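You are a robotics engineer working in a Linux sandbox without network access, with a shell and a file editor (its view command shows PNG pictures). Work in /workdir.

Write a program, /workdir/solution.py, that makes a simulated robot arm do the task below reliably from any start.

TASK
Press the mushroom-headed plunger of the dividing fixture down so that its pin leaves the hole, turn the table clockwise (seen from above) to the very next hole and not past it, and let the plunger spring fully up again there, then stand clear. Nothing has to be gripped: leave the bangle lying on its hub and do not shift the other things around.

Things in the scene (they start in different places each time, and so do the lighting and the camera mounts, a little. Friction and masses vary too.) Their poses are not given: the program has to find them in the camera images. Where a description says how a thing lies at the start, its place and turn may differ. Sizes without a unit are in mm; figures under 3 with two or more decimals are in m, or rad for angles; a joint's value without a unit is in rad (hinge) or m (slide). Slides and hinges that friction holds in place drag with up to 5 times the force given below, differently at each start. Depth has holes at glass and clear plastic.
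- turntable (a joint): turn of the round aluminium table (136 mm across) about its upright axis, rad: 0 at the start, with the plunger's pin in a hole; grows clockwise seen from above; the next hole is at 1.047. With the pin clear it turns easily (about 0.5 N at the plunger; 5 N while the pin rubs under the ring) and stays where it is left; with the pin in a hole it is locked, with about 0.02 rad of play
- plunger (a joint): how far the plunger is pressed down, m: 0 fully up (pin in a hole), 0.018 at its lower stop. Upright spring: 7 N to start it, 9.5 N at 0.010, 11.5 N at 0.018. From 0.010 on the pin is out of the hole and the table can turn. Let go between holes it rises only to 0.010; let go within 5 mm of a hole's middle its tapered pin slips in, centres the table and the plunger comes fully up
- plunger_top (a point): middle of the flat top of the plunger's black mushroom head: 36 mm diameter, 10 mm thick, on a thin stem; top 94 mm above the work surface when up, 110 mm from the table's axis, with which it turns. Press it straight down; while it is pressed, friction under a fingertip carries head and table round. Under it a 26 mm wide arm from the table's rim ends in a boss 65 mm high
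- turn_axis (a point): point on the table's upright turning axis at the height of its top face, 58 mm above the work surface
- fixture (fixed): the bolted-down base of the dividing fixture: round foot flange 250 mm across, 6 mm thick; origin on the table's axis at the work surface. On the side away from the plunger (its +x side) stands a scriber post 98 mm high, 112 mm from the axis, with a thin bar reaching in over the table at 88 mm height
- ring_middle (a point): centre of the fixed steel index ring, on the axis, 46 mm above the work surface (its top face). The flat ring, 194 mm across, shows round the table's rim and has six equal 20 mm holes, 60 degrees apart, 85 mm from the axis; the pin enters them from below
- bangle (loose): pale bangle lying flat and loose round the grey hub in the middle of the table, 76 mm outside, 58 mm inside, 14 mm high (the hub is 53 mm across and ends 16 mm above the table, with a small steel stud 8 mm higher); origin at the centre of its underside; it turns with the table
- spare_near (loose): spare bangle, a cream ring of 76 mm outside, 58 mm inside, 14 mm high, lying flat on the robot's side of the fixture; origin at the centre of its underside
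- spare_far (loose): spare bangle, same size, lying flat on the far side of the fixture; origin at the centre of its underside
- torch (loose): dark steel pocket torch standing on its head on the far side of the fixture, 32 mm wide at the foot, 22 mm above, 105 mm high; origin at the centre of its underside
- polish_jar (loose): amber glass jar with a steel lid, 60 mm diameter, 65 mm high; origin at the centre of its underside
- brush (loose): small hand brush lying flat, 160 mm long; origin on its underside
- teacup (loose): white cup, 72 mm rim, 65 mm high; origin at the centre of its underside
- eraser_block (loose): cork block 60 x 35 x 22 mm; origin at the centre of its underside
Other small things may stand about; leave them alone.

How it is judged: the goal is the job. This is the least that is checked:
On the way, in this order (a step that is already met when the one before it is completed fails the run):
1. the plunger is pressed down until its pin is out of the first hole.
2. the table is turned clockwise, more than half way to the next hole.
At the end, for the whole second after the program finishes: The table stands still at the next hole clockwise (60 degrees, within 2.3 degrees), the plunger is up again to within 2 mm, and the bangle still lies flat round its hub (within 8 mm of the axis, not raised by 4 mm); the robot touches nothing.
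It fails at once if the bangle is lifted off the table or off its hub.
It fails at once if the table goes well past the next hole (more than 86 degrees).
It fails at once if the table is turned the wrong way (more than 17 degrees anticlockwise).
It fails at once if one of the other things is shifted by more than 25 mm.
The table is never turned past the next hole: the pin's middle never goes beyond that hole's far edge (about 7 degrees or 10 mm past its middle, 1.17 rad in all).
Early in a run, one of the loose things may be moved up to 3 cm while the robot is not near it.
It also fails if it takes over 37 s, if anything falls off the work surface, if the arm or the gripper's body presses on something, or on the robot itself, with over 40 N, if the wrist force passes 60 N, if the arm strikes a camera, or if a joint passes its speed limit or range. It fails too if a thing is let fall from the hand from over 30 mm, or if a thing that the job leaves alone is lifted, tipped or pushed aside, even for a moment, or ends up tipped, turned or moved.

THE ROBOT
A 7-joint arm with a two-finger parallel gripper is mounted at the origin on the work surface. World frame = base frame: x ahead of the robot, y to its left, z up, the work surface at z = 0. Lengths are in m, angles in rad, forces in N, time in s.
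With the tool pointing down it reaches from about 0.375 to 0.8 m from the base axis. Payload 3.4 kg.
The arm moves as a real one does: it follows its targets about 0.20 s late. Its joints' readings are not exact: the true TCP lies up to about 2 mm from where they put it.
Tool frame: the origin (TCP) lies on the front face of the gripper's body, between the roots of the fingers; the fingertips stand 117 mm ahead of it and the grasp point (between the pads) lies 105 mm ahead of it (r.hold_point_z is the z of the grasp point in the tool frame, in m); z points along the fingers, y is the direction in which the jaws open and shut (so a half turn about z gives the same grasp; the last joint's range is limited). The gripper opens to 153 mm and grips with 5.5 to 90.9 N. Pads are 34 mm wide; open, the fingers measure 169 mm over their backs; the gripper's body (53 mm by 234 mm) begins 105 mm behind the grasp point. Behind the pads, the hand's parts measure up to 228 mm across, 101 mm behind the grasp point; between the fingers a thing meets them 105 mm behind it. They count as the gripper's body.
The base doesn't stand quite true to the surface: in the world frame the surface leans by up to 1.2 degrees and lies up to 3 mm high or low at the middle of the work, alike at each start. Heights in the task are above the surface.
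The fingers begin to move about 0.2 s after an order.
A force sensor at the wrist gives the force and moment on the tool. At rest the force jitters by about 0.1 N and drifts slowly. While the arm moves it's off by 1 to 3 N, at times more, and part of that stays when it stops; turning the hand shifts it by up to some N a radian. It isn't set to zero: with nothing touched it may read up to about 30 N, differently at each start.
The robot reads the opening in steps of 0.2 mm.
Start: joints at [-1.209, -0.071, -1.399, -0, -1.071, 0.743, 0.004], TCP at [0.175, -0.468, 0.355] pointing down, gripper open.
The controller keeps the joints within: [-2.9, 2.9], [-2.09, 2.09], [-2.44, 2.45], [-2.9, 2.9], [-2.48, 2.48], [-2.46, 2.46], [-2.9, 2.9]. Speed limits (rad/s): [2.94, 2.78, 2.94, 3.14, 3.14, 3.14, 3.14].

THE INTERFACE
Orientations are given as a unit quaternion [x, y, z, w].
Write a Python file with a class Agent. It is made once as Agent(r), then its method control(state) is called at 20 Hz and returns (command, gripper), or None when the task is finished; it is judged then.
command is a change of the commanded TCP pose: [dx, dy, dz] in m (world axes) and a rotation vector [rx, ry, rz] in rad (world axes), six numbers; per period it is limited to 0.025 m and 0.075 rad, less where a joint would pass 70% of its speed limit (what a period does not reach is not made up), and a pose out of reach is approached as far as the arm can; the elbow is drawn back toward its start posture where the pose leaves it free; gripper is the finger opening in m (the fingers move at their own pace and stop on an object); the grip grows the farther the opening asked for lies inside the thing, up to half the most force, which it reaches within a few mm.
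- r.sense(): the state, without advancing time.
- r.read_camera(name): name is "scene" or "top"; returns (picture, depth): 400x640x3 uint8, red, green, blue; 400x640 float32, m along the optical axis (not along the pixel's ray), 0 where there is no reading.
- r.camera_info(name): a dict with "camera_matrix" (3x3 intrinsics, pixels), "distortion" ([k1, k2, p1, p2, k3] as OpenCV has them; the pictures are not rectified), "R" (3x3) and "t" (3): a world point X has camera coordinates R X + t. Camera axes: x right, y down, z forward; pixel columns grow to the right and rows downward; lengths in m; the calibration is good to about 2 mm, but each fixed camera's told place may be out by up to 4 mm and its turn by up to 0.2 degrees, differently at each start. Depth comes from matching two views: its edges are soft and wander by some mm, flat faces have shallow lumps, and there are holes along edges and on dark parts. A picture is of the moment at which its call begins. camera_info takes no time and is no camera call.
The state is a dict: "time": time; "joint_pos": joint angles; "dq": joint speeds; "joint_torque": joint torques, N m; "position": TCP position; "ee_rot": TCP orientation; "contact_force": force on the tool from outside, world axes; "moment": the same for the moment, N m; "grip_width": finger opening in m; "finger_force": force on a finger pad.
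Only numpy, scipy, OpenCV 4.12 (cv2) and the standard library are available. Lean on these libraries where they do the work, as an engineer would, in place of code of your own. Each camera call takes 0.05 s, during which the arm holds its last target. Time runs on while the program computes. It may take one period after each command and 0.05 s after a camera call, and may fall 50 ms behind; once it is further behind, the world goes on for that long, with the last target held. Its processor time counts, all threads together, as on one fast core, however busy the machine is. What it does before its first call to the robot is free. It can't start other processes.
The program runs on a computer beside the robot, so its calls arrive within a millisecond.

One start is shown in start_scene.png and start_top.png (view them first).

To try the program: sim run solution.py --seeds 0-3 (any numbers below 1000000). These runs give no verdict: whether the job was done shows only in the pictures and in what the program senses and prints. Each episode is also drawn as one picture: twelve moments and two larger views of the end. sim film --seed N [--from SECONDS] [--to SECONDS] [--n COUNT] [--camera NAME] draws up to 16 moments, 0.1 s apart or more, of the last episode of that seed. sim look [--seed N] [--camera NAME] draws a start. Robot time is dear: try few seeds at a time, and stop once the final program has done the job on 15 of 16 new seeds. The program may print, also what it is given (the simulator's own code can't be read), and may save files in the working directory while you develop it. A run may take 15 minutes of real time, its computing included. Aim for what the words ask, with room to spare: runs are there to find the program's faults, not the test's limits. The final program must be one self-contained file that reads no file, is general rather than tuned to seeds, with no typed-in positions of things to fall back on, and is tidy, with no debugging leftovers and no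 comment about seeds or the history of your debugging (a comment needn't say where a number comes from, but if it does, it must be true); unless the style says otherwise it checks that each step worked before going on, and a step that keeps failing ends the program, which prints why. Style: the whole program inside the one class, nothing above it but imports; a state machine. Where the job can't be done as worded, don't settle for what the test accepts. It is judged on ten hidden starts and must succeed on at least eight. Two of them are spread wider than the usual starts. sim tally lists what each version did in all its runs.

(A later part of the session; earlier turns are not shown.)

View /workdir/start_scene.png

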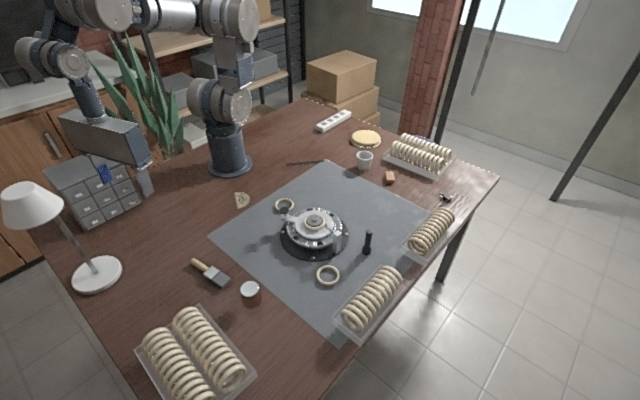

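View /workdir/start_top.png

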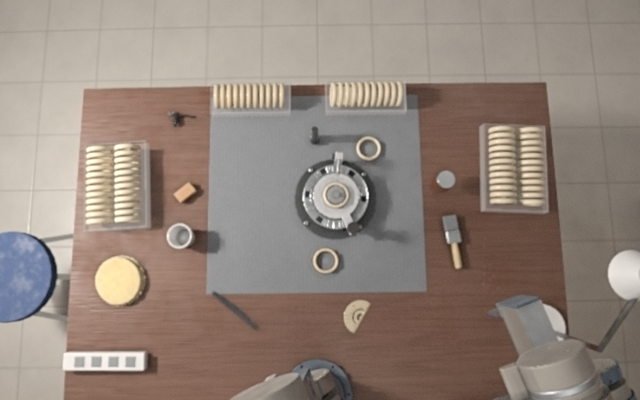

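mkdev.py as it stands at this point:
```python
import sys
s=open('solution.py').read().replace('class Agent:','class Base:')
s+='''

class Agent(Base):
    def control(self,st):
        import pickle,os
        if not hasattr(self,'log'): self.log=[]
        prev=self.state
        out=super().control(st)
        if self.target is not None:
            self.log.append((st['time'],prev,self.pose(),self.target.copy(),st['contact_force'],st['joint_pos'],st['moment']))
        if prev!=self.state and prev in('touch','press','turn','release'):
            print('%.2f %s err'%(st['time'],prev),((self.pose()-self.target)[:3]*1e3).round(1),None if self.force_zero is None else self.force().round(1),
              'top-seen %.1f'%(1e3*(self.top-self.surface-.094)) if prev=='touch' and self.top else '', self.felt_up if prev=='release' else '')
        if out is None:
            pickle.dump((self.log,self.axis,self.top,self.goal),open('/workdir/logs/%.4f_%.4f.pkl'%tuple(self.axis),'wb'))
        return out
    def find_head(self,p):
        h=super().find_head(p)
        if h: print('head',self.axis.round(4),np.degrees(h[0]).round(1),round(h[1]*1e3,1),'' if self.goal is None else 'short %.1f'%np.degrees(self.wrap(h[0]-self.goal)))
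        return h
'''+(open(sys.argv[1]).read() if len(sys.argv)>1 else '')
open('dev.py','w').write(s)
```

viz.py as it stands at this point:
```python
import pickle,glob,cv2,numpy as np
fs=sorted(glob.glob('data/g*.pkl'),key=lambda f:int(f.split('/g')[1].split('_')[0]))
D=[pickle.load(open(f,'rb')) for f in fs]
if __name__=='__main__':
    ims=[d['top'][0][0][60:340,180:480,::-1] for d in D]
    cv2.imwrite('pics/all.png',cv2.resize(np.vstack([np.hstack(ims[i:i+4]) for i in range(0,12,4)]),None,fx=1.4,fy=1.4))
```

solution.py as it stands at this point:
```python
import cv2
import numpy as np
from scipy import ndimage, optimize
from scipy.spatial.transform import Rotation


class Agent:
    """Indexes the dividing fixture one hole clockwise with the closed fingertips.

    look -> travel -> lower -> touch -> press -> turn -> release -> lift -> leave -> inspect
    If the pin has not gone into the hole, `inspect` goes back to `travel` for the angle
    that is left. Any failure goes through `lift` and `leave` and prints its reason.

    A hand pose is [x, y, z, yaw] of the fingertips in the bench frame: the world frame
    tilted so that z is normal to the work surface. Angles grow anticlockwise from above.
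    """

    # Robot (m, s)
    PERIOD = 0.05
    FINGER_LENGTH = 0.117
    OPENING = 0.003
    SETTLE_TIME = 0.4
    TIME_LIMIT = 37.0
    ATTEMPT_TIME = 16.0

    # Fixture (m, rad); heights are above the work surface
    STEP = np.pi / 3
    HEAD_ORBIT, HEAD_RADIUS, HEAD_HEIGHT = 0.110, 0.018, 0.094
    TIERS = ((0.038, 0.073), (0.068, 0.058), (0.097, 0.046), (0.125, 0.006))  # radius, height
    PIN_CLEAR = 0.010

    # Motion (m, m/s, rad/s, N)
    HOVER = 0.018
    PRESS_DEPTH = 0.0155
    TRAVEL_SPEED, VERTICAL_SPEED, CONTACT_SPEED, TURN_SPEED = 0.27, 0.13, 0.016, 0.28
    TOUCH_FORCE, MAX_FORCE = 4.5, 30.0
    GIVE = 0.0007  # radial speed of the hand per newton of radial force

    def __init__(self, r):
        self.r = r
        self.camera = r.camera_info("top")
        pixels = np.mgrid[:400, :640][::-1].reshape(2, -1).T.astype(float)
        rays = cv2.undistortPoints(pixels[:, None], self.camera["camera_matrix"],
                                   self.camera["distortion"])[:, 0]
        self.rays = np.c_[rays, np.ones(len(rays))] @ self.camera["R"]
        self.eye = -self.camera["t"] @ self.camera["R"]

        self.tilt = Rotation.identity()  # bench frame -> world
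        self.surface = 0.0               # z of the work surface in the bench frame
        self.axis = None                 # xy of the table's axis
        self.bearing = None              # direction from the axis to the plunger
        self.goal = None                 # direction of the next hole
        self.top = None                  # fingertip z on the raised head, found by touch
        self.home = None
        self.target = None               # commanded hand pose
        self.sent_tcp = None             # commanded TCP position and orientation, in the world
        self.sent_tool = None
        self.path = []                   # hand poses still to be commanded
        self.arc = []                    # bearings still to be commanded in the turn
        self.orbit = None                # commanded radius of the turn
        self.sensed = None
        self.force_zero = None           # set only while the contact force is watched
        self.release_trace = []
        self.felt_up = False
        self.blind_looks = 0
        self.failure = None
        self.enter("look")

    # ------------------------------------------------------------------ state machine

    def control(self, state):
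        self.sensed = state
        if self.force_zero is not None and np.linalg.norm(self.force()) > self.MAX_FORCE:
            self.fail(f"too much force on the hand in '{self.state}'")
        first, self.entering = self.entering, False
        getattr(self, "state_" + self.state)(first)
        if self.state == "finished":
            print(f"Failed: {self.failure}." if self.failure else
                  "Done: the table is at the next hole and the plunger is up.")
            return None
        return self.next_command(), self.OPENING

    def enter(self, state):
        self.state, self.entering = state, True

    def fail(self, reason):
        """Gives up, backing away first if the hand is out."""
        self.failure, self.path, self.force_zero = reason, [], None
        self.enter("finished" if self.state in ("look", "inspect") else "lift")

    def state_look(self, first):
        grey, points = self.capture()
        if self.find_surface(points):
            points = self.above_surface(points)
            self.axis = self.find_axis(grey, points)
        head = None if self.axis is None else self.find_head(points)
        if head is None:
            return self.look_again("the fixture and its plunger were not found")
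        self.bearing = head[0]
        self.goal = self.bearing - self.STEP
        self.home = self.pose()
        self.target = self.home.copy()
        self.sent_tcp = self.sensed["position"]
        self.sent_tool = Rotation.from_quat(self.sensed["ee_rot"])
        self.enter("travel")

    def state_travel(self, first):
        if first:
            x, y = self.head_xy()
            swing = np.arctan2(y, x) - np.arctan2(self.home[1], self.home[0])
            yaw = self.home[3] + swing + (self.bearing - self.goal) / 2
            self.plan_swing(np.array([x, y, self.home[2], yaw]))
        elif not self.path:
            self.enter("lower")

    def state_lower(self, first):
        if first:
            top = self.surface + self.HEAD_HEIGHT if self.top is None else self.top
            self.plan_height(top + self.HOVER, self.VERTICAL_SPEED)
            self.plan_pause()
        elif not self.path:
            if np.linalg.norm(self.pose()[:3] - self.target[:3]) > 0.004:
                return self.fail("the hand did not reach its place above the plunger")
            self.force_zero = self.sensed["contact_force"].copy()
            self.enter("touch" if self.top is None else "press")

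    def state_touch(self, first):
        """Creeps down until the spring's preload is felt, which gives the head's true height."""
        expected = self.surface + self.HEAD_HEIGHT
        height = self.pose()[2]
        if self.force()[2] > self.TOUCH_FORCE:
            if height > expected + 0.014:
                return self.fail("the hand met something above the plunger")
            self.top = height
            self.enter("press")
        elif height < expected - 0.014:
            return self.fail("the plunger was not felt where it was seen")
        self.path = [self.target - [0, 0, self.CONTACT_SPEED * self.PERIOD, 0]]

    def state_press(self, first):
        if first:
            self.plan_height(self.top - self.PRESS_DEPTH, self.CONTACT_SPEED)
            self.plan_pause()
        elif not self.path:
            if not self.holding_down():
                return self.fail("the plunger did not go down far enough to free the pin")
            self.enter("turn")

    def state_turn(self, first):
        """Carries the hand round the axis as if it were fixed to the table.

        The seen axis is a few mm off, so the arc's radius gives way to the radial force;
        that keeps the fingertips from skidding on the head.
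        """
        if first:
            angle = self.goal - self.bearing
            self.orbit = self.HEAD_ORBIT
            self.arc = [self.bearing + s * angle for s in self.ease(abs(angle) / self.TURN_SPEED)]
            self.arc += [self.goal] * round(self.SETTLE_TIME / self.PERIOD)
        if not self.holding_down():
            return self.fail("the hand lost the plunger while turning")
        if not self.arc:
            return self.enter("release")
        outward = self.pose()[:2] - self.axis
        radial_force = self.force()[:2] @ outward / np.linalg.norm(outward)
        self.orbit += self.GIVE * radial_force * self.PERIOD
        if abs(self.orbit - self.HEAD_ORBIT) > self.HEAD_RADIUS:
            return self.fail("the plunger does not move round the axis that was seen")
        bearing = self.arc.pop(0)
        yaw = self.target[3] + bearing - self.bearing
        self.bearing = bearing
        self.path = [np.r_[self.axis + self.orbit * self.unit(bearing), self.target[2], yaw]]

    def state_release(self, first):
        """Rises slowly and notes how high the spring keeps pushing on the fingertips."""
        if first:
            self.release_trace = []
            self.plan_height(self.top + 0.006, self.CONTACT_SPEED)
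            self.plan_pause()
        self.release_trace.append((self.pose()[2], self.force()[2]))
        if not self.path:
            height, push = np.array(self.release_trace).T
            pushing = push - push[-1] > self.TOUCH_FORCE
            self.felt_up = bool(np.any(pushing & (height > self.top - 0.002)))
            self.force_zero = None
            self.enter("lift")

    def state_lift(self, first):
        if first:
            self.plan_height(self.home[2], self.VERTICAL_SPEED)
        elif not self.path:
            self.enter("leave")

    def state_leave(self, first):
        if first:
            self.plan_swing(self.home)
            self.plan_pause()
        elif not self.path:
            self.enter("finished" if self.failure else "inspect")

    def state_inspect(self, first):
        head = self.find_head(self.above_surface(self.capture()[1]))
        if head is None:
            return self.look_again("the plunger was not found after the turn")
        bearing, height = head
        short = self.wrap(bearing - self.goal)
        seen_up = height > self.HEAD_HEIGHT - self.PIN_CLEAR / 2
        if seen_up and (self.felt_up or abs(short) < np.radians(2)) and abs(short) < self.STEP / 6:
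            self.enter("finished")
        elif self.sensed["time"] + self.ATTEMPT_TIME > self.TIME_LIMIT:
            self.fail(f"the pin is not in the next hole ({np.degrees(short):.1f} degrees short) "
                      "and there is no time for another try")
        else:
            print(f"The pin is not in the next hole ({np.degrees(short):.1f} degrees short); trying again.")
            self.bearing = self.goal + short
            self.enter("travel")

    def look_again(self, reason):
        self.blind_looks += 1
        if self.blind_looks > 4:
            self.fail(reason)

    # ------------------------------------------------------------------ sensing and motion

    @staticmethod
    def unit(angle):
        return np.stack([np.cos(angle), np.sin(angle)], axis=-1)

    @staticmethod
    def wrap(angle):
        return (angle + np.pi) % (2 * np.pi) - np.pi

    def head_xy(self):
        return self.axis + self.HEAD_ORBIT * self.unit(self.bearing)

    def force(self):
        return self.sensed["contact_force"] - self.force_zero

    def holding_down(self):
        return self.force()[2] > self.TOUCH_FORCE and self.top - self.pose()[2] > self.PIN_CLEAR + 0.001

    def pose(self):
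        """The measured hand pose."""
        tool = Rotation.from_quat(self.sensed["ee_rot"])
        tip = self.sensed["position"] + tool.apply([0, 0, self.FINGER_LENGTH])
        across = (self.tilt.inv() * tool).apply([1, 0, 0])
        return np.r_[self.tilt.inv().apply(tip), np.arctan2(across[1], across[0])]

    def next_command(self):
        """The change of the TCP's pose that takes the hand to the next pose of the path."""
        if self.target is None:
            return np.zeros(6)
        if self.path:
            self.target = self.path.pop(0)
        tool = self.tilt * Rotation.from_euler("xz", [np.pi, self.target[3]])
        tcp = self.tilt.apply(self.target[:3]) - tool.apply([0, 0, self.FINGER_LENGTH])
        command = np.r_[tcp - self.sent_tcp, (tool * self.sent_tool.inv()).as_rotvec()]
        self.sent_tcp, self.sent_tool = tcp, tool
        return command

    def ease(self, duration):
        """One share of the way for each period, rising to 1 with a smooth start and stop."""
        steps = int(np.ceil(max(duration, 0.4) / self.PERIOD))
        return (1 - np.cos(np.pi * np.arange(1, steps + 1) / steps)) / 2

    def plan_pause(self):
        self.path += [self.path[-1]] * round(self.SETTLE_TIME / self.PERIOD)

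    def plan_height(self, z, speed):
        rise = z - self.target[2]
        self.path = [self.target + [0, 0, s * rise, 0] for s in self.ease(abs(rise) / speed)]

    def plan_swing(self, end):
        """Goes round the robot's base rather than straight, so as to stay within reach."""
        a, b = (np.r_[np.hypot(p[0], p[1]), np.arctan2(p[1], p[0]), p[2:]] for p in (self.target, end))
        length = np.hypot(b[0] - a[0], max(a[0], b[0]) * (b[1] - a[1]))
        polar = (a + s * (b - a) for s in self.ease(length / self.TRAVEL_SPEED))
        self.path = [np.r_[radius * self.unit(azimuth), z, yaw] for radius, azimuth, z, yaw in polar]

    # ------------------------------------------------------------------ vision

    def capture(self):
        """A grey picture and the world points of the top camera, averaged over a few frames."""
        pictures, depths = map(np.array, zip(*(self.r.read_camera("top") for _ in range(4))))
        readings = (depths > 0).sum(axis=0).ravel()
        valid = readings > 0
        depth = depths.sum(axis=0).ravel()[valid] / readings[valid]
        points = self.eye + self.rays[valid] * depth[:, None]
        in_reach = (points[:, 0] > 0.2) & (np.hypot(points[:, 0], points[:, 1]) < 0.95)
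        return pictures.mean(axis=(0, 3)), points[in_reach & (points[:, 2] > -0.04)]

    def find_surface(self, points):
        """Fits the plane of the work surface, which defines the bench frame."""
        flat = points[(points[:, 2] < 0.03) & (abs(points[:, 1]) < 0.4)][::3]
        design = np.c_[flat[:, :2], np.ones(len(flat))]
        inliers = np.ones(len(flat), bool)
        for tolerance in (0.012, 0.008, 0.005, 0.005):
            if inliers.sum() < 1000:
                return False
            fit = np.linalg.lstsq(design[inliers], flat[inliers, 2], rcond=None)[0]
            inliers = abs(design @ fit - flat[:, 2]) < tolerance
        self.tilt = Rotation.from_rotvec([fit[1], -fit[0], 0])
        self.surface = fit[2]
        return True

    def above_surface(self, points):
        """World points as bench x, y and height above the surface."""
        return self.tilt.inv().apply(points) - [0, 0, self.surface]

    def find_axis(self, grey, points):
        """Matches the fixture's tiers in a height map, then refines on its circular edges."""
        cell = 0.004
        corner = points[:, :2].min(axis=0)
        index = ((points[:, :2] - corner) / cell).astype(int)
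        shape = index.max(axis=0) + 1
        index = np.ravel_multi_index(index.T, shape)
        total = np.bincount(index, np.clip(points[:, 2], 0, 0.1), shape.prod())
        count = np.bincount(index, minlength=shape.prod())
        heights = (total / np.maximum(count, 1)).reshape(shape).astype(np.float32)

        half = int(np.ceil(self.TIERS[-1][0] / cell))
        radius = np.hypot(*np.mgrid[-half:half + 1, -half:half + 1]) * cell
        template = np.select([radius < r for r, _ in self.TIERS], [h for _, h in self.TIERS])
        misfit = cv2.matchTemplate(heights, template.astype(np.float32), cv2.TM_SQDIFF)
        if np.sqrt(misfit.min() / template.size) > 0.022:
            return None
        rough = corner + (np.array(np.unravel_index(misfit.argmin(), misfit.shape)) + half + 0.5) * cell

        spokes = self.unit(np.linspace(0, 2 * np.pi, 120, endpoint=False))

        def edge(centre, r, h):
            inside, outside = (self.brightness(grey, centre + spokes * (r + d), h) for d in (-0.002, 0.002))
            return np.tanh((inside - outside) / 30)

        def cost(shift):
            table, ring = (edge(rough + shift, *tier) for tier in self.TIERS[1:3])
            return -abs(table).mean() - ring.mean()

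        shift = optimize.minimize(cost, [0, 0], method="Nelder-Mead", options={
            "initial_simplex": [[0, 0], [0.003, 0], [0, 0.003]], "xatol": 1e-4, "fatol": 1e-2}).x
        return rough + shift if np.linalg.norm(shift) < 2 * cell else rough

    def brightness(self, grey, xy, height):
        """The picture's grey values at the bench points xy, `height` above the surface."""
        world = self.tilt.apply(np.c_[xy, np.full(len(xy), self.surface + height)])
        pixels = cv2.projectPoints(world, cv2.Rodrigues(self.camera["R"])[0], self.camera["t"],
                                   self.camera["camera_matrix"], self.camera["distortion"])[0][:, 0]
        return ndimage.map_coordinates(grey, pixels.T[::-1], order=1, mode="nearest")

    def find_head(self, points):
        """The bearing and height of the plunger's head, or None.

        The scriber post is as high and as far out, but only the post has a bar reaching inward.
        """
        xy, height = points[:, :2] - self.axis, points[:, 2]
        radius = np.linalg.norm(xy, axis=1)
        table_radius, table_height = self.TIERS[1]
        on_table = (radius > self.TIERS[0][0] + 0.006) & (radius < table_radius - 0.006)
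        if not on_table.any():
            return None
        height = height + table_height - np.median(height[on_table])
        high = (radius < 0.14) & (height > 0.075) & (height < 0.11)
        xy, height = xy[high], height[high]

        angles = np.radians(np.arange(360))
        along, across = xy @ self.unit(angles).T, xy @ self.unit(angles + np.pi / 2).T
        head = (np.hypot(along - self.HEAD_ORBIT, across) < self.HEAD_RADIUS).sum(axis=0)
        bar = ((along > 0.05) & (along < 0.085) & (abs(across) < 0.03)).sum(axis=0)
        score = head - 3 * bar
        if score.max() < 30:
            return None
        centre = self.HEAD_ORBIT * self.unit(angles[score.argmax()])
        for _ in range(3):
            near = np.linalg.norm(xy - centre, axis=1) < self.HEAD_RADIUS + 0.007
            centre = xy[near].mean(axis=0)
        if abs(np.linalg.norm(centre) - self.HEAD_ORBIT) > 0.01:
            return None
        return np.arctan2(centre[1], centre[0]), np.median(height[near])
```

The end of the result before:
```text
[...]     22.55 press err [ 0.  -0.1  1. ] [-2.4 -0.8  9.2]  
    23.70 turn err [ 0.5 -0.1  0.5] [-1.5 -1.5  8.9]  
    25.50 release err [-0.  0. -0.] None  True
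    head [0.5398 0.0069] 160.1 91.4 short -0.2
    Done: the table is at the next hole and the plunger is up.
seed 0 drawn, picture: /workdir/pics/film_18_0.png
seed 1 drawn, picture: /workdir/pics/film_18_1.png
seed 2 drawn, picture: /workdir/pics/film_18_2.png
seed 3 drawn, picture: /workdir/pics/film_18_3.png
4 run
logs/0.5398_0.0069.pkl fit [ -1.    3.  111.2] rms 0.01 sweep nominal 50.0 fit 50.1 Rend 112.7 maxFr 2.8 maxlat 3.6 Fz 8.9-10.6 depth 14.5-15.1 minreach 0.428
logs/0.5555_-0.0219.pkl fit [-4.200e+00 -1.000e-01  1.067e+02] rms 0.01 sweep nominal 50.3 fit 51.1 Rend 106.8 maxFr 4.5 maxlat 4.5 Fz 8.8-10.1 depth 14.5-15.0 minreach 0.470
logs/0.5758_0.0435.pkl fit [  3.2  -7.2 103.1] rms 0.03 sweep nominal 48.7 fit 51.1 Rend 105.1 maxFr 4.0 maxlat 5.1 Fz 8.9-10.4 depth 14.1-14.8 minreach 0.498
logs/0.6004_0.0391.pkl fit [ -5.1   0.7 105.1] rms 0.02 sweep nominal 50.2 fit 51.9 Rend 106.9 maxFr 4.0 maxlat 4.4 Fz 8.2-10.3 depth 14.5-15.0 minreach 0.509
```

```bash
cd /workdir; python3 - <<'E'
s=open('solution.py').read()
s=s.replace("0.27, 0.13, 0.016","0.30, 0.16, 0.016")
s=s.replace("    ATTEMPT_TIME = 16.0\n","    RETRY_TIME = 14.5  # another try, without its turn\n")
s=s.replace('self.sensed["time"] + self.ATTEMPT_TIME >','self.sensed["time"] + self.RETRY_TIME + abs(short) / self.TURN_SPEED >')
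open('solution.py','w').write(s)
E
cat > reach.txt <<'E'
    def state_travel(self,first):
        if first:
            self.plan_swing(np.r_[.42*self.unit(-.6),self.home[2],self.home[3]+.6])
            self.path+=[self.path[-1]-[0,0,s*(self.home[2]-.078),0] for s in self.ease(1.2)]
            e=self.path[-1]
            self.path+=[e-np.r_[s*.11*self.unit(-.6),0,0] for s in np.linspace(0,1,50)]
            self.plan_pause();self.k=0
        self.k+=1
        if len(self.path)<60 and self.k%5==0: print(np.hypot(*self.target[:2]).round(3),np.hypot(*self.pose()[:2]).round(3),self.pose()[2].round(4),self.sensed['joint_pos'].round(2))
        if not self.path: self.failure='reach test';self.enter('finished')
E
python3 mkdev.py reach.txt; cp dev.py reach.py; sim run reach.py --seeds 0
```

```text
seed 0: ran (6.7 s)
  peaks (forces smoothed over 0.04 s; joint_speed as a share of its limit): {'wrist_N': 1.88, 'joint_speed': 0.3}
  printed:
    head [ 0.5555 -0.0219] 143.2 92.2 
    0.42 0.418 0.0943 [-0.61 -0.28 -1.86  0.01 -1.11  0.46  0.  ]
    0.413 0.419 0.0798 [-0.61 -0.27 -1.88  0.01 -1.09  0.44  0.  ]
    0.402 0.411 0.0789 [-0.61 -0.3  -1.91  0.01 -1.1   0.43  0.  ]
    0.391 0.4 0.0785 [-0.61 -0.33 -1.93  0.01 -1.12  0.42  0.  ]
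    0.38 0.388 0.0783 [-0.61 -0.37 -1.96  0.01 -1.14  0.41 -0.  ]
    0.368 0.377 0.0782 [-0.61 -0.41 -1.99  0.01 -1.16  0.4  -0.  ]
    0.357 0.366 0.0782 [-0.61 -0.44 -2.01  0.01 -1.18  0.39 -0.  ]
    0.346 0.355 0.0782 [-0.61 -0.48 -2.04  0.01 -1.2   0.38 -0.  ]
    0.335 0.343 0.0782 [-0.61 -0.52 -2.06  0.01 -1.22  0.38 -0.  ]
    0.323 0.332 0.0782 [-0.62 -0.56 -2.08  0.01 -1.24  0.37 -0.  ]
    0.312 0.321 0.0782 [-0.62 -0.59 -2.11  0.01 -1.27  0.36 -0.  ]
    0.31 0.311 0.0782 [-0.62 -0.63 -2.13  0.01 -1.29  0.35 -0.  ]
    Failed: reach test.
seed 0 drawn, picture: /workdir/pics/film_19_0.png
1 run
```

```bash
cd /workdir; python3 - <<'E'
s=open('solution.py').read()
s=s.replace('''            print(f"Failed: {self.failure}." if self.failure else
                  "Done: the table is at the next hole and the plunger is up.")
            return None''','''            if self.failure:
                print(f"Failed: {self.failure}.")
            return None''')
s=s.replace('''            self.enter("finished")
        elif self.sensed''','''            print(f"Done: the table is seen turned {np.degrees(self.STEP - short):.1f} degrees, "
                  f"with the plunger's head {height * 1000:.0f} mm high.")
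            self.enter("finished")
        elif self.sensed''')
open('solution.py','w').write(s)
E
cat > marg.py <<'E'
from viz import *
import itertools,solution
from solution import Agent
g=np.concatenate([d['top'][0][0].mean(-1).ravel() for d in D]);z=np.concatenate([(d['top'][0][1]==0).ravel() for d in D])
print([(b,round(z[(g>=b)&(g<b+10)].mean(),2)) for b in range(10,90,10)])
mt=cv2.matchTemplate
def spy(a,b,m):
    M=mt(a,b,m);r=np.sqrt(M/b.size);i,j=np.unravel_index(r.argmin(),r.shape);q=r.copy();q[max(i-25,0):i+25,max(j-25,0):j+25]=1
    global info;info=(r.min().round(4),q.min().round(4));return M
cv2.matchTemplate=spy
class R:
    def __init__(s,d,f): s.d=d;s.it=itertools.cycle([f(*x) for x in d['top']])
    def camera_info(s,n): return s.d['top_i']
    def read_camera(s,n): return next(s.it)
for d in D:
    a=Agent(R(d,lambda i,z:(i,z)));a.control(d['st']);i0=info
    gr,_=a.capture();hb=a.brightness(gr,a.head_xy()[None],.094)
    mask=np.random.rand(400,640)<.55
    b=Agent(R(d,lambda i,z:((i*.45).astype(np.uint8),np.where(mask&(i.mean(-1)<90),0,z))));b.control(d['st'])
    print(i0,hb.round(),b.state,None if b.bearing is None else (((b.axis-a.axis)*1e3).round(1),np.degrees(a.wrap(b.bearing-a.bearing)).round(1)))
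E
python3 marg.py
```

```text
[(10, np.float64(0.12)), (20, np.float64(0.09)), (30, np.float64(0.03)), (40, np.float64(0.03)), (50, np.float64(0.04)), (60, np.float64(0.03)), (70, np.float64(0.03)), (80, np.float64(0.03))]
(np.float32(0.0149), np.float32(0.027)) [89.] travel (array([ 0.1, -0.1]), np.float64(0.8))
(np.float32(0.0153), np.float32(0.0266)) [91.] travel (array([-0.1,  0. ]), np.float64(-0.2))
(np.float32(0.0147), np.float32(0.0268)) [69.] travel (array([0., 0.]), np.float64(0.0))
(np.float32(0.0154), np.float32(0.0268)) [75.] travel (array([-0. ,  0.5]), np.float64(0.2))
(np.float32(0.0147), np.float32(0.0269)) [82.] travel (array([0.1, 0. ]), np.float64(-0.1))
(np.float32(0.0153), np.float32(0.0267)) [79.] travel (array([0. , 0.1]), np.float64(0.2))
(np.float32(0.0153), np.float32(0.0269)) [71.] travel (array([0.2, 0.1]), np.float64(-0.0))
(np.float32(0.0153), np.float32(0.027)) [74.] travel (array([-0. ,  0.1]), np.float64(-0.5))
(np.float32(0.0149), np.float32(0.0263)) [90.] travel (array([-0. ,  0.2]), np.float64(-0.1))
(np.float32(0.0153), np.float32(0.0268)) [84.] travel (array([0.1, 0.2]), np.float64(-0.2))
(np.float32(0.015), np.float32(0.0268)) [81.] travel (array([0.1, 0.2]), np.float64(0.3))
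(np.float32(0.0146), np.float32(0.0268)) [79.] travel (array([-0.1,  0. ]), np.float64(0.4))
```

```bash
cd /workdir; sim run solution.py --seeds 100-107 | grep -v printed
```

```text
seed 100: ran (19.25 s, 0.05 s of it while the program computed)
  peaks (forces smoothed over 0.04 s; joint_speed as a share of its limit): {'wrist_N': 10.42, 'joint_speed': 0.29}
    Done: the table is seen turned 60.6 degrees, with the plunger's head 92 mm high.
seed 101: ran (17.4 s, 0.05 s of it while the program computed)
  peaks (forces smoothed over 0.04 s; joint_speed as a share of its limit): {'wrist_N': 10.2, 'joint_speed': 0.32}
    Done: the table is seen turned 61.1 degrees, with the plunger's head 91 mm high.
seed 102: ran (17.8 s, 0.05 s of it while the program computed)
  peaks (forces smoothed over 0.04 s; joint_speed as a share of its limit): {'wrist_N': 10.33, 'joint_speed': 0.32}
    Done: the table is seen turned 59.7 degrees, with the plunger's head 95 mm high.
seed 103: ran (15.9 s, 0.05 s of it while the program computed)
  peaks (forces smoothed over 0.04 s; joint_speed as a share of its limit): {'wrist_N': 11.12, 'joint_speed': 0.31}
    Done: the table is seen turned 61.7 degrees, with the plunger's head 92 mm high.
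seed 104: ran (18.0 s)
  peaks (forces smoothed over 0.04 s; joint_speed as a share of its limit): {'wrist_N': 9.89, 'joint_speed': 0.31}
    Done: the table is seen turned 59.3 degrees, with the plunger's head 91 mm high.
seed 105: ran (17.4 s)
  peaks (forces smoothed over 0.04 s; joint_speed as a share of its limit): {'wrist_N': 10.32, 'joint_speed': 0.32}
    Done: the table is seen turned 62.0 degrees, with the plunger's head 92 mm high.
seed 106: ran (17.05 s)
  peaks (forces smoothed over 0.04 s; joint_speed as a share of its limit): {'wrist_N': 10.12, 'joint_speed': 0.3}
    Done: the table is seen turned 59.0 degrees, with the plunger's head 91 mm high.
seed 107: ran (16.75 s)
  peaks (forces smoothed over 0.04 s; joint_speed as a share of its limit): {'wrist_N': 10.47, 'joint_speed': 0.32}
    Done: the table is seen turned 59.2 degrees, with the plunger's head 93 mm high.
seed 100 drawn, picture: /workdir/pics/film_27_100.png
seed 101 drawn, picture: /workdir/pics/film_27_101.png
seed 102 drawn, picture: /workdir/pics/film_27_102.png
seed 103 drawn, picture: /workdir/pics/film_27_103.png
seed 104 drawn, picture: /workdir/pics/film_27_104.png
seed 105 drawn, picture: /workdir/pics/film_27_105.png
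seed 106 drawn, picture: /workdir/pics/film_27_106.png
seed 107 drawn, picture: /workdir/pics/film_27_107.png
8 run
```

```bash
cd /workdir; sim run solution.py --seeds 108-115 | grep -v -e printed -e drawn; sim tally; sim film --seed 105 --from 4.5 --to 12.5 --n 12
```

View /workdir/pics/film_27_105.png

```text
seed 108: ran (17.95 s)
  peaks (forces smoothed over 0.04 s; joint_speed as a share of its limit): {'wrist_N': 9.98, 'joint_speed': 0.31}
    Done: the table is seen turned 59.6 degrees, with the plunger's head 92 mm high.
seed 109: ran (18.8 s)
  peaks (forces smoothed over 0.04 s; joint_speed as a share of its limit): {'wrist_N': 10.74, 'joint_speed': 0.32}
    Done: the table is seen turned 60.3 degrees, with the plunger's head 93 mm high.
seed 110: ran (18.0 s, 0.05 s of it while the program computed)
  peaks (forces smoothed over 0.04 s; joint_speed as a share of its limit): {'wrist_N': 10.1, 'joint_speed': 0.32}
    Done: the table is seen turned 58.3 degrees, with the plunger's head 92 mm high.
seed 111: ran (17.35 s)
  peaks (forces smoothed over 0.04 s; joint_speed as a share of its limit): {'wrist_N': 10.43, 'joint_speed': 0.32}
    Done: the table is seen turned 58.1 degrees, with the plunger's head 91 mm high.
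seed 112: ran (18.8 s)
  peaks (forces smoothed over 0.04 s; joint_speed as a share of its limit): {'wrist_N': 10.44, 'joint_speed': 0.29}
    Done: the table is seen turned 58.8 degrees, with the plunger's head 92 mm high.
seed 113: ran (16.75 s)
  peaks (forces smoothed over 0.04 s; joint_speed as a share of its limit): {'wrist_N': 9.82, 'joint_speed': 0.32}
    Done: the table is seen turned 61.0 degrees, with the plunger's head 92 mm high.
seed 114: ran (16.9 s)
  peaks (forces smoothed over 0.04 s; joint_speed as a share of its limit): {'wrist_N': 10.59, 'joint_speed': 0.31}
    Done: the table is seen turned 62.2 degrees, with the plunger's head 90 mm high.
seed 115: ran (17.0 s)
  peaks (forces smoothed over 0.04 s; joint_speed as a share of its limit): {'wrist_N': 9.98, 'joint_speed': 0.32}
    Done: the table is seen turned 59.6 degrees, with the plunger's head 94 mm high.
8 run
version 1, grab.py: 2 runs, on seeds 0-1; peak wrist force 0 N, highest fall 0 mm, largest shift of a thing to be left alone 0 mm
version 2, grab.py: 10 runs, on seeds 2-11; peak wrist force 0 N, highest fall 0 mm, largest shift of a thing to be left alone 0 mm
version 3, dev.py: 2 runs, on seeds 0-1; peak wrist force 14 N, highest fall 0 mm, largest shift of a thing to be left alone 0 mm
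version 4, dev.py: 4 runs, on seeds 0-3; peak wrist force 11 N, highest fall 0 mm, largest shift of a thing to be left alone 0 mm
version 5, reach.py: 1 runs, on seeds 0; peak wrist force 2 N, highest fall 0 mm, largest shift of a thing to be left alone 0 mm
version 6, solution.py as it stands: 16 runs, on seeds 100-115; peak wrist force 11 N, highest fall 0 mm, largest shift of a thing to be left alone 0 mm
picture: /workdir/pics/part_0_105.png
```

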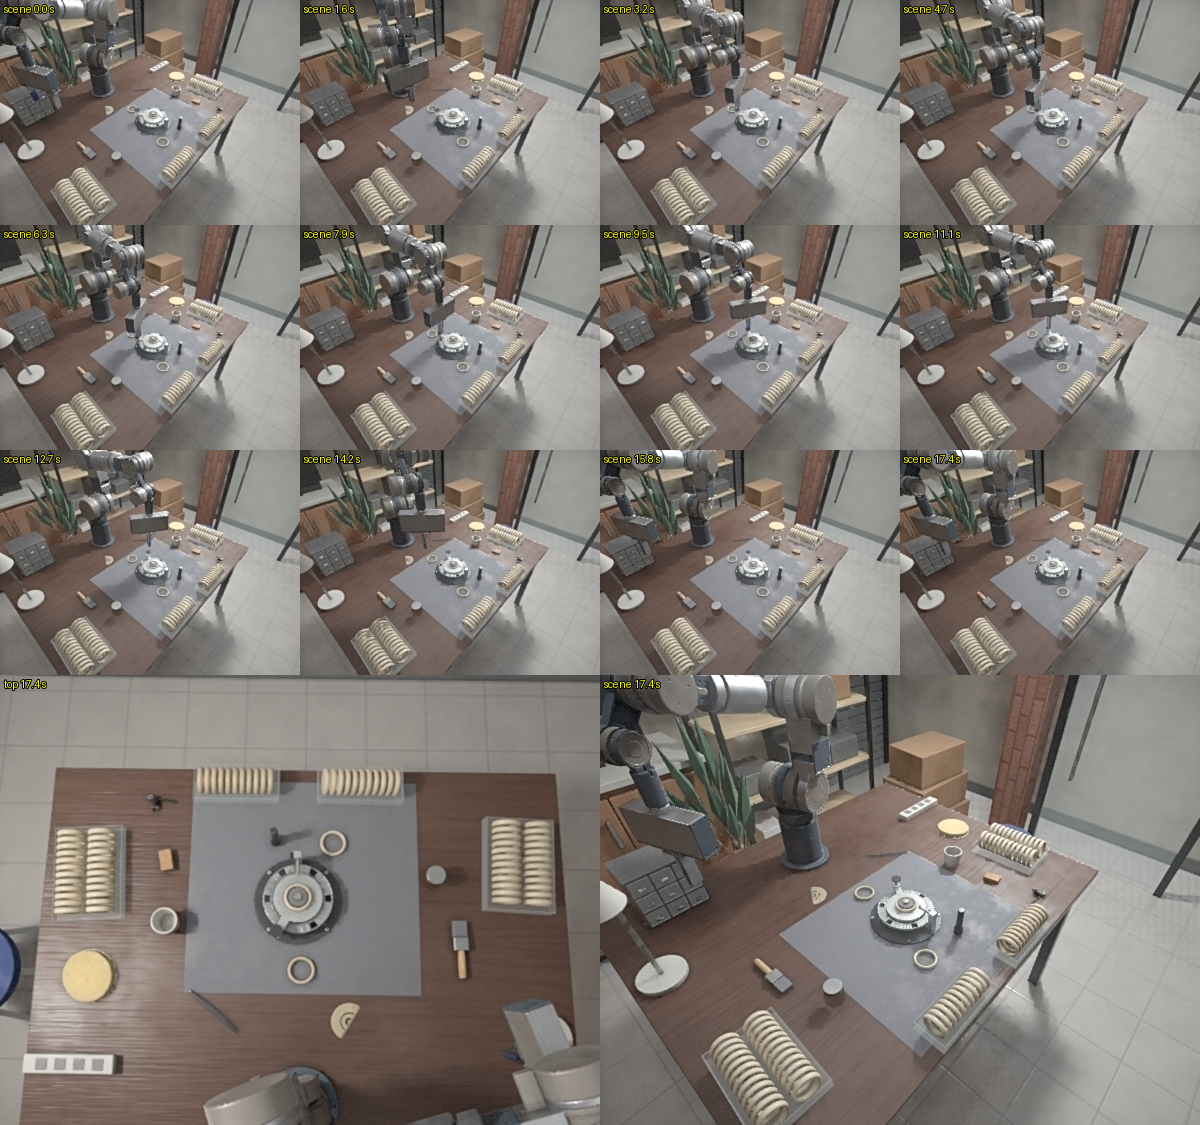

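```bash
cd /workdir; python3 - <<'E'
import cv2,glob,numpy as np
ims=[cv2.resize(cv2.imread(glob.glob('pics/film_*_%d.png'%s)[0])[790:1000,190:410],None,fx=1.8,fy=1.8,interpolation=cv2.INTER_CUBIC) for s in range(100,116)]
cv2.imwrite('pics/ends.png',np.vstack([np.hstack(ims[i:i+4]) for i in range(0,16,4)]))
E
sed -n 1,225p solution.py
```

View /workdir/pics/ends.png

```text
import cv2
import numpy as np
from scipy import ndimage, optimize
from scipy.spatial.transform import Rotation


class Agent:
    """Indexes the dividing fixture one hole clockwise with the closed fingertips.

    look -> travel -> lower -> touch -> press -> turn -> release -> lift -> leave -> inspect
    If the pin has not gone into the hole, `inspect` goes back to `travel` for the angle
    that is left. Any failure goes through `lift` and `leave` and prints its reason.

    A hand pose is [x, y, z, yaw] of the fingertips in the bench frame: the world frame
    tilted so that z is normal to the work surface. Angles grow anticlockwise from above.
    """

    # Robot (m, s)
    PERIOD = 0.05
    FINGER_LENGTH = 0.117
    OPENING = 0.003
    SETTLE_TIME = 0.4
    TIME_LIMIT = 37.0
    RETRY_TIME = 14.5  # another try, without its turn

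    # Fixture (m, rad); heights are above the work surface
    STEP = np.pi / 3
    HEAD_ORBIT, HEAD_RADIUS, HEAD_HEIGHT = 0.110, 0.018, 0.094
    TIERS = ((0.038, 0.073), (0.068, 0.058), (0.097, 0.046), (0.125, 0.006))  # radius, height
    PIN_CLEAR = 0.010

    # Motion (m, m/s, rad/s, N)
    HOVER = 0.018
    PRESS_DEPTH = 0.0155
    TRAVEL_SPEED, VERTICAL_SPEED, CONTACT_SPEED, TURN_SPEED = 0.30, 0.16, 0.016, 0.28
    TOUCH_FORCE, MAX_FORCE = 4.5, 30.0
    GIVE = 0.0007  # radial speed of the hand per newton of radial force

    def __init__(self, r):
        self.r = r
        self.camera = r.camera_info("top")
        pixels = np.mgrid[:400, :640][::-1].reshape(2, -1).T.astype(float)
        rays = cv2.undistortPoints(pixels[:, None], self.camera["camera_matrix"],
                                   self.camera["distortion"])[:, 0]
        self.rays = np.c_[rays, np.ones(len(rays))] @ self.camera["R"]
        self.eye = -self.camera["t"] @ self.camera["R"]

        self.tilt = Rotation.identity()  # bench frame -> world
        self.surface = 0.0               # z of the work surface in the bench frame
        self.axis = None                 # xy of the table's axis
        self.bearing = None              # direction from the axis to the plunger
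        self.goal = None                 # direction of the next hole
        self.top = None                  # fingertip z on the raised head, found by touch
        self.home = None
        self.target = None               # commanded hand pose
        self.sent_tcp = None             # commanded TCP position and orientation, in the world
        self.sent_tool = None
        self.path = []                   # hand poses still to be commanded
        self.arc = []                    # bearings still to be commanded in the turn
        self.orbit = None                # commanded radius of the turn
        self.sensed = None
        self.force_zero = None           # set only while the contact force is watched
        self.release_trace = []
        self.felt_up = False
        self.blind_looks = 0
        self.failure = None
        self.enter("look")

    # ------------------------------------------------------------------ state machine

    def control(self, state):
        self.sensed = state
        if self.force_zero is not None and np.linalg.norm(self.force()) > self.MAX_FORCE:
            self.fail(f"too much force on the hand in '{self.state}'")
        first, self.entering = self.entering, False
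        getattr(self, "state_" + self.state)(first)
        if self.state == "finished":
            if self.failure:
                print(f"Failed: {self.failure}.")
            return None
        return self.next_command(), self.OPENING

    def enter(self, state):
        self.state, self.entering = state, True

    def fail(self, reason):
        """Gives up, backing away first if the hand is out."""
        self.failure, self.path, self.force_zero = reason, [], None
        self.enter("finished" if self.state in ("look", "inspect") else "lift")

    def state_look(self, first):
        grey, points = self.capture()
        if self.find_surface(points):
            points = self.above_surface(points)
            self.axis = self.find_axis(grey, points)
        head = None if self.axis is None else self.find_head(points)
        if head is None:
            return self.look_again("the fixture and its plunger were not found")
        self.bearing = head[0]
        self.goal = self.bearing - self.STEP
        self.home = self.pose()
        self.target = self.home.copy()
        self.sent_tcp = self.sensed["position"]
        self.sent_tool = Rotation.from_quat(self.sensed["ee_rot"])
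        self.enter("travel")

    def state_travel(self, first):
        if first:
            x, y = self.head_xy()
            swing = np.arctan2(y, x) - np.arctan2(self.home[1], self.home[0])
            yaw = self.home[3] + swing + (self.bearing - self.goal) / 2
            self.plan_swing(np.array([x, y, self.home[2], yaw]))
        elif not self.path:
            self.enter("lower")

    def state_lower(self, first):
        if first:
            top = self.surface + self.HEAD_HEIGHT if self.top is None else self.top
            self.plan_height(top + self.HOVER, self.VERTICAL_SPEED)
            self.plan_pause()
        elif not self.path:
            if np.linalg.norm(self.pose()[:3] - self.target[:3]) > 0.004:
                return self.fail("the hand did not reach its place above the plunger")
            self.force_zero = self.sensed["contact_force"].copy()
            self.enter("touch" if self.top is None else "press")

    def state_touch(self, first):
        """Creeps down until the spring's preload is felt, which gives the head's true height."""
        expected = self.surface + self.HEAD_HEIGHT
        height = self.pose()[2]
        if self.force()[2] > self.TOUCH_FORCE:
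            if height > expected + 0.014:
                return self.fail("the hand met something above the plunger")
            self.top = height
            self.enter("press")
        elif height < expected - 0.014:
            return self.fail("the plunger was not felt where it was seen")
        self.path = [self.target - [0, 0, self.CONTACT_SPEED * self.PERIOD, 0]]

    def state_press(self, first):
        if first:
            self.plan_height(self.top - self.PRESS_DEPTH, self.CONTACT_SPEED)
            self.plan_pause()
        elif not self.path:
            if not self.holding_down():
                return self.fail("the plunger did not go down far enough to free the pin")
            self.enter("turn")

    def state_turn(self, first):
        """Carries the hand round the axis as if it were fixed to the table.

        The seen axis is a few mm off, so the arc's radius gives way to the radial force;
        that keeps the fingertips from skidding on the head.
        """
        if first:
            angle = self.goal - self.bearing
            self.orbit = self.HEAD_ORBIT
            self.arc = [self.bearing + s * angle for s in self.ease(abs(angle) / self.TURN_SPEED)]
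            self.arc += [self.goal] * round(self.SETTLE_TIME / self.PERIOD)
        if not self.holding_down():
            return self.fail("the hand lost the plunger while turning")
        if not self.arc:
            return self.enter("release")
        outward = self.pose()[:2] - self.axis
        radial_force = self.force()[:2] @ outward / np.linalg.norm(outward)
        self.orbit += self.GIVE * radial_force * self.PERIOD
        if abs(self.orbit - self.HEAD_ORBIT) > self.HEAD_RADIUS:
            return self.fail("the plunger does not move round the axis that was seen")
        bearing = self.arc.pop(0)
        yaw = self.target[3] + bearing - self.bearing
        self.bearing = bearing
        self.path = [np.r_[self.axis + self.orbit * self.unit(bearing), self.target[2], yaw]]

    def state_release(self, first):
        """Rises slowly and notes how high the spring keeps pushing on the fingertips."""
        if first:
            self.release_trace = []
            self.plan_height(self.top + 0.006, self.CONTACT_SPEED)
            self.plan_pause()
        self.release_trace.append((self.pose()[2], self.force()[2]))
        if not self.path:
            height, push = np.array(self.release_trace).T
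            pushing = push - push[-1] > self.TOUCH_FORCE
            self.felt_up = bool(np.any(pushing & (height > self.top - 0.002)))
            self.force_zero = None
            self.enter("lift")

    def state_lift(self, first):
        if first:
            self.plan_height(self.home[2], self.VERTICAL_SPEED)
        elif not self.path:
            self.enter("leave")

    def state_leave(self, first):
        if first:
            self.plan_swing(self.home)
            self.plan_pause()
        elif not self.path:
            self.enter("finished" if self.failure else "inspect")

    def state_inspect(self, first):
        head = self.find_head(self.above_surface(self.capture()[1]))
        if head is None:
            return self.look_again("the plunger was not found after the turn")
        bearing, height = head
        short = self.wrap(bearing - self.goal)
        seen_up = height > self.HEAD_HEIGHT - self.PIN_CLEAR / 2
        if seen_up and (self.felt_up or abs(short) < np.radians(2)) and abs(short) < self.STEP / 6:
            print(f"Done: the table is seen turned {np.degrees(self.STEP - short):.1f} degrees, "
                  f"with the plunger's head {height * 1000:.0f} mm high.")
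            self.enter("finished")
        elif self.sensed["time"] + self.RETRY_TIME + abs(short) / self.TURN_SPEED > self.TIME_LIMIT:
            self.fail(f"the pin is not in the next hole ({np.degrees(short):.1f} degrees short) "
                      "and there is no time for another try")
        else:
            print(f"The pin is not in the next hole ({np.degrees(short):.1f} degrees short); trying again.")
            self.bearing = self.goal + short
            self.enter("travel")

    def look_again(self, reason):
        self.blind_looks += 1
        if self.blind_looks > 4:
            self.fail(reason)

    # ------------------------------------------------------------------ sensing and motion
```

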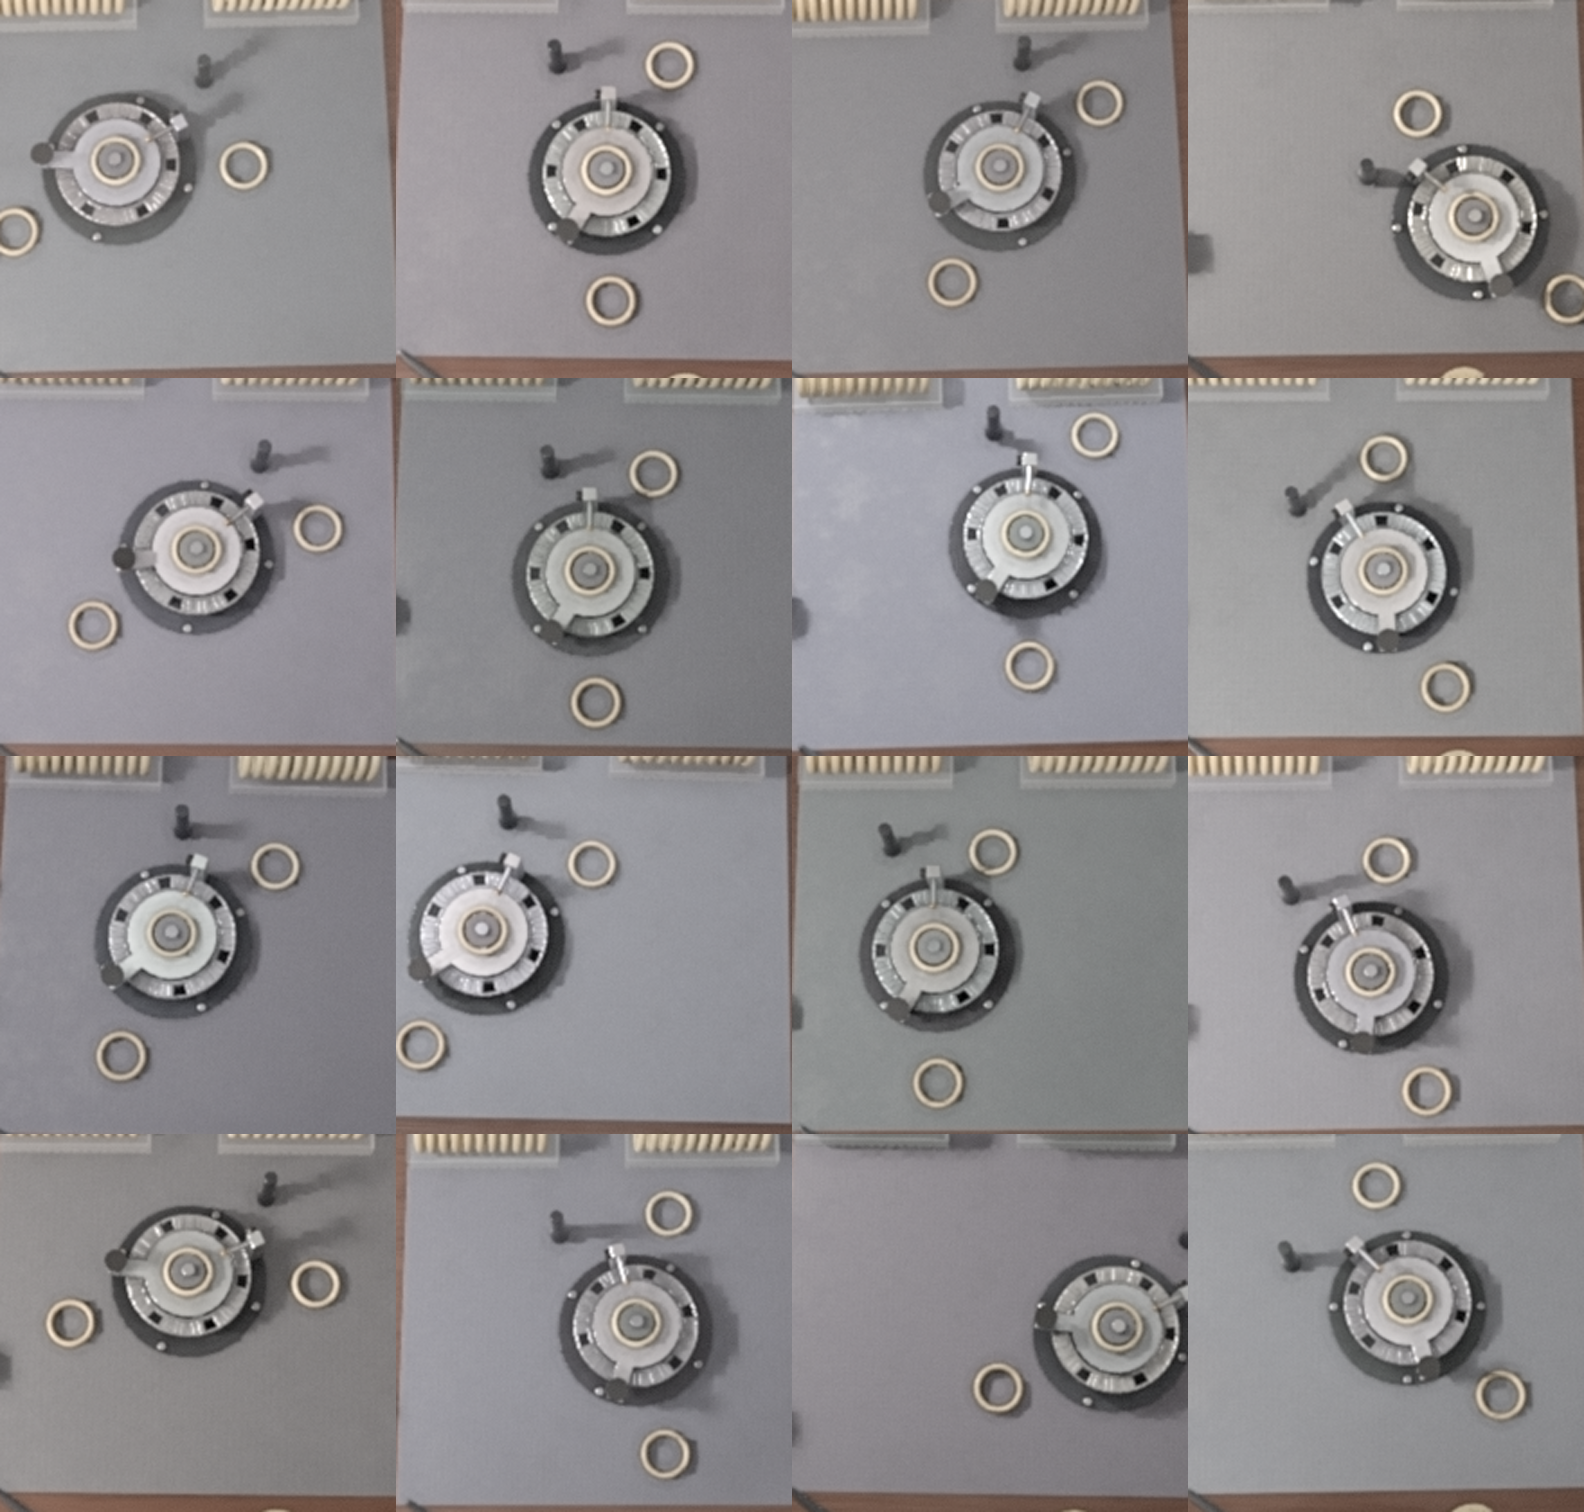

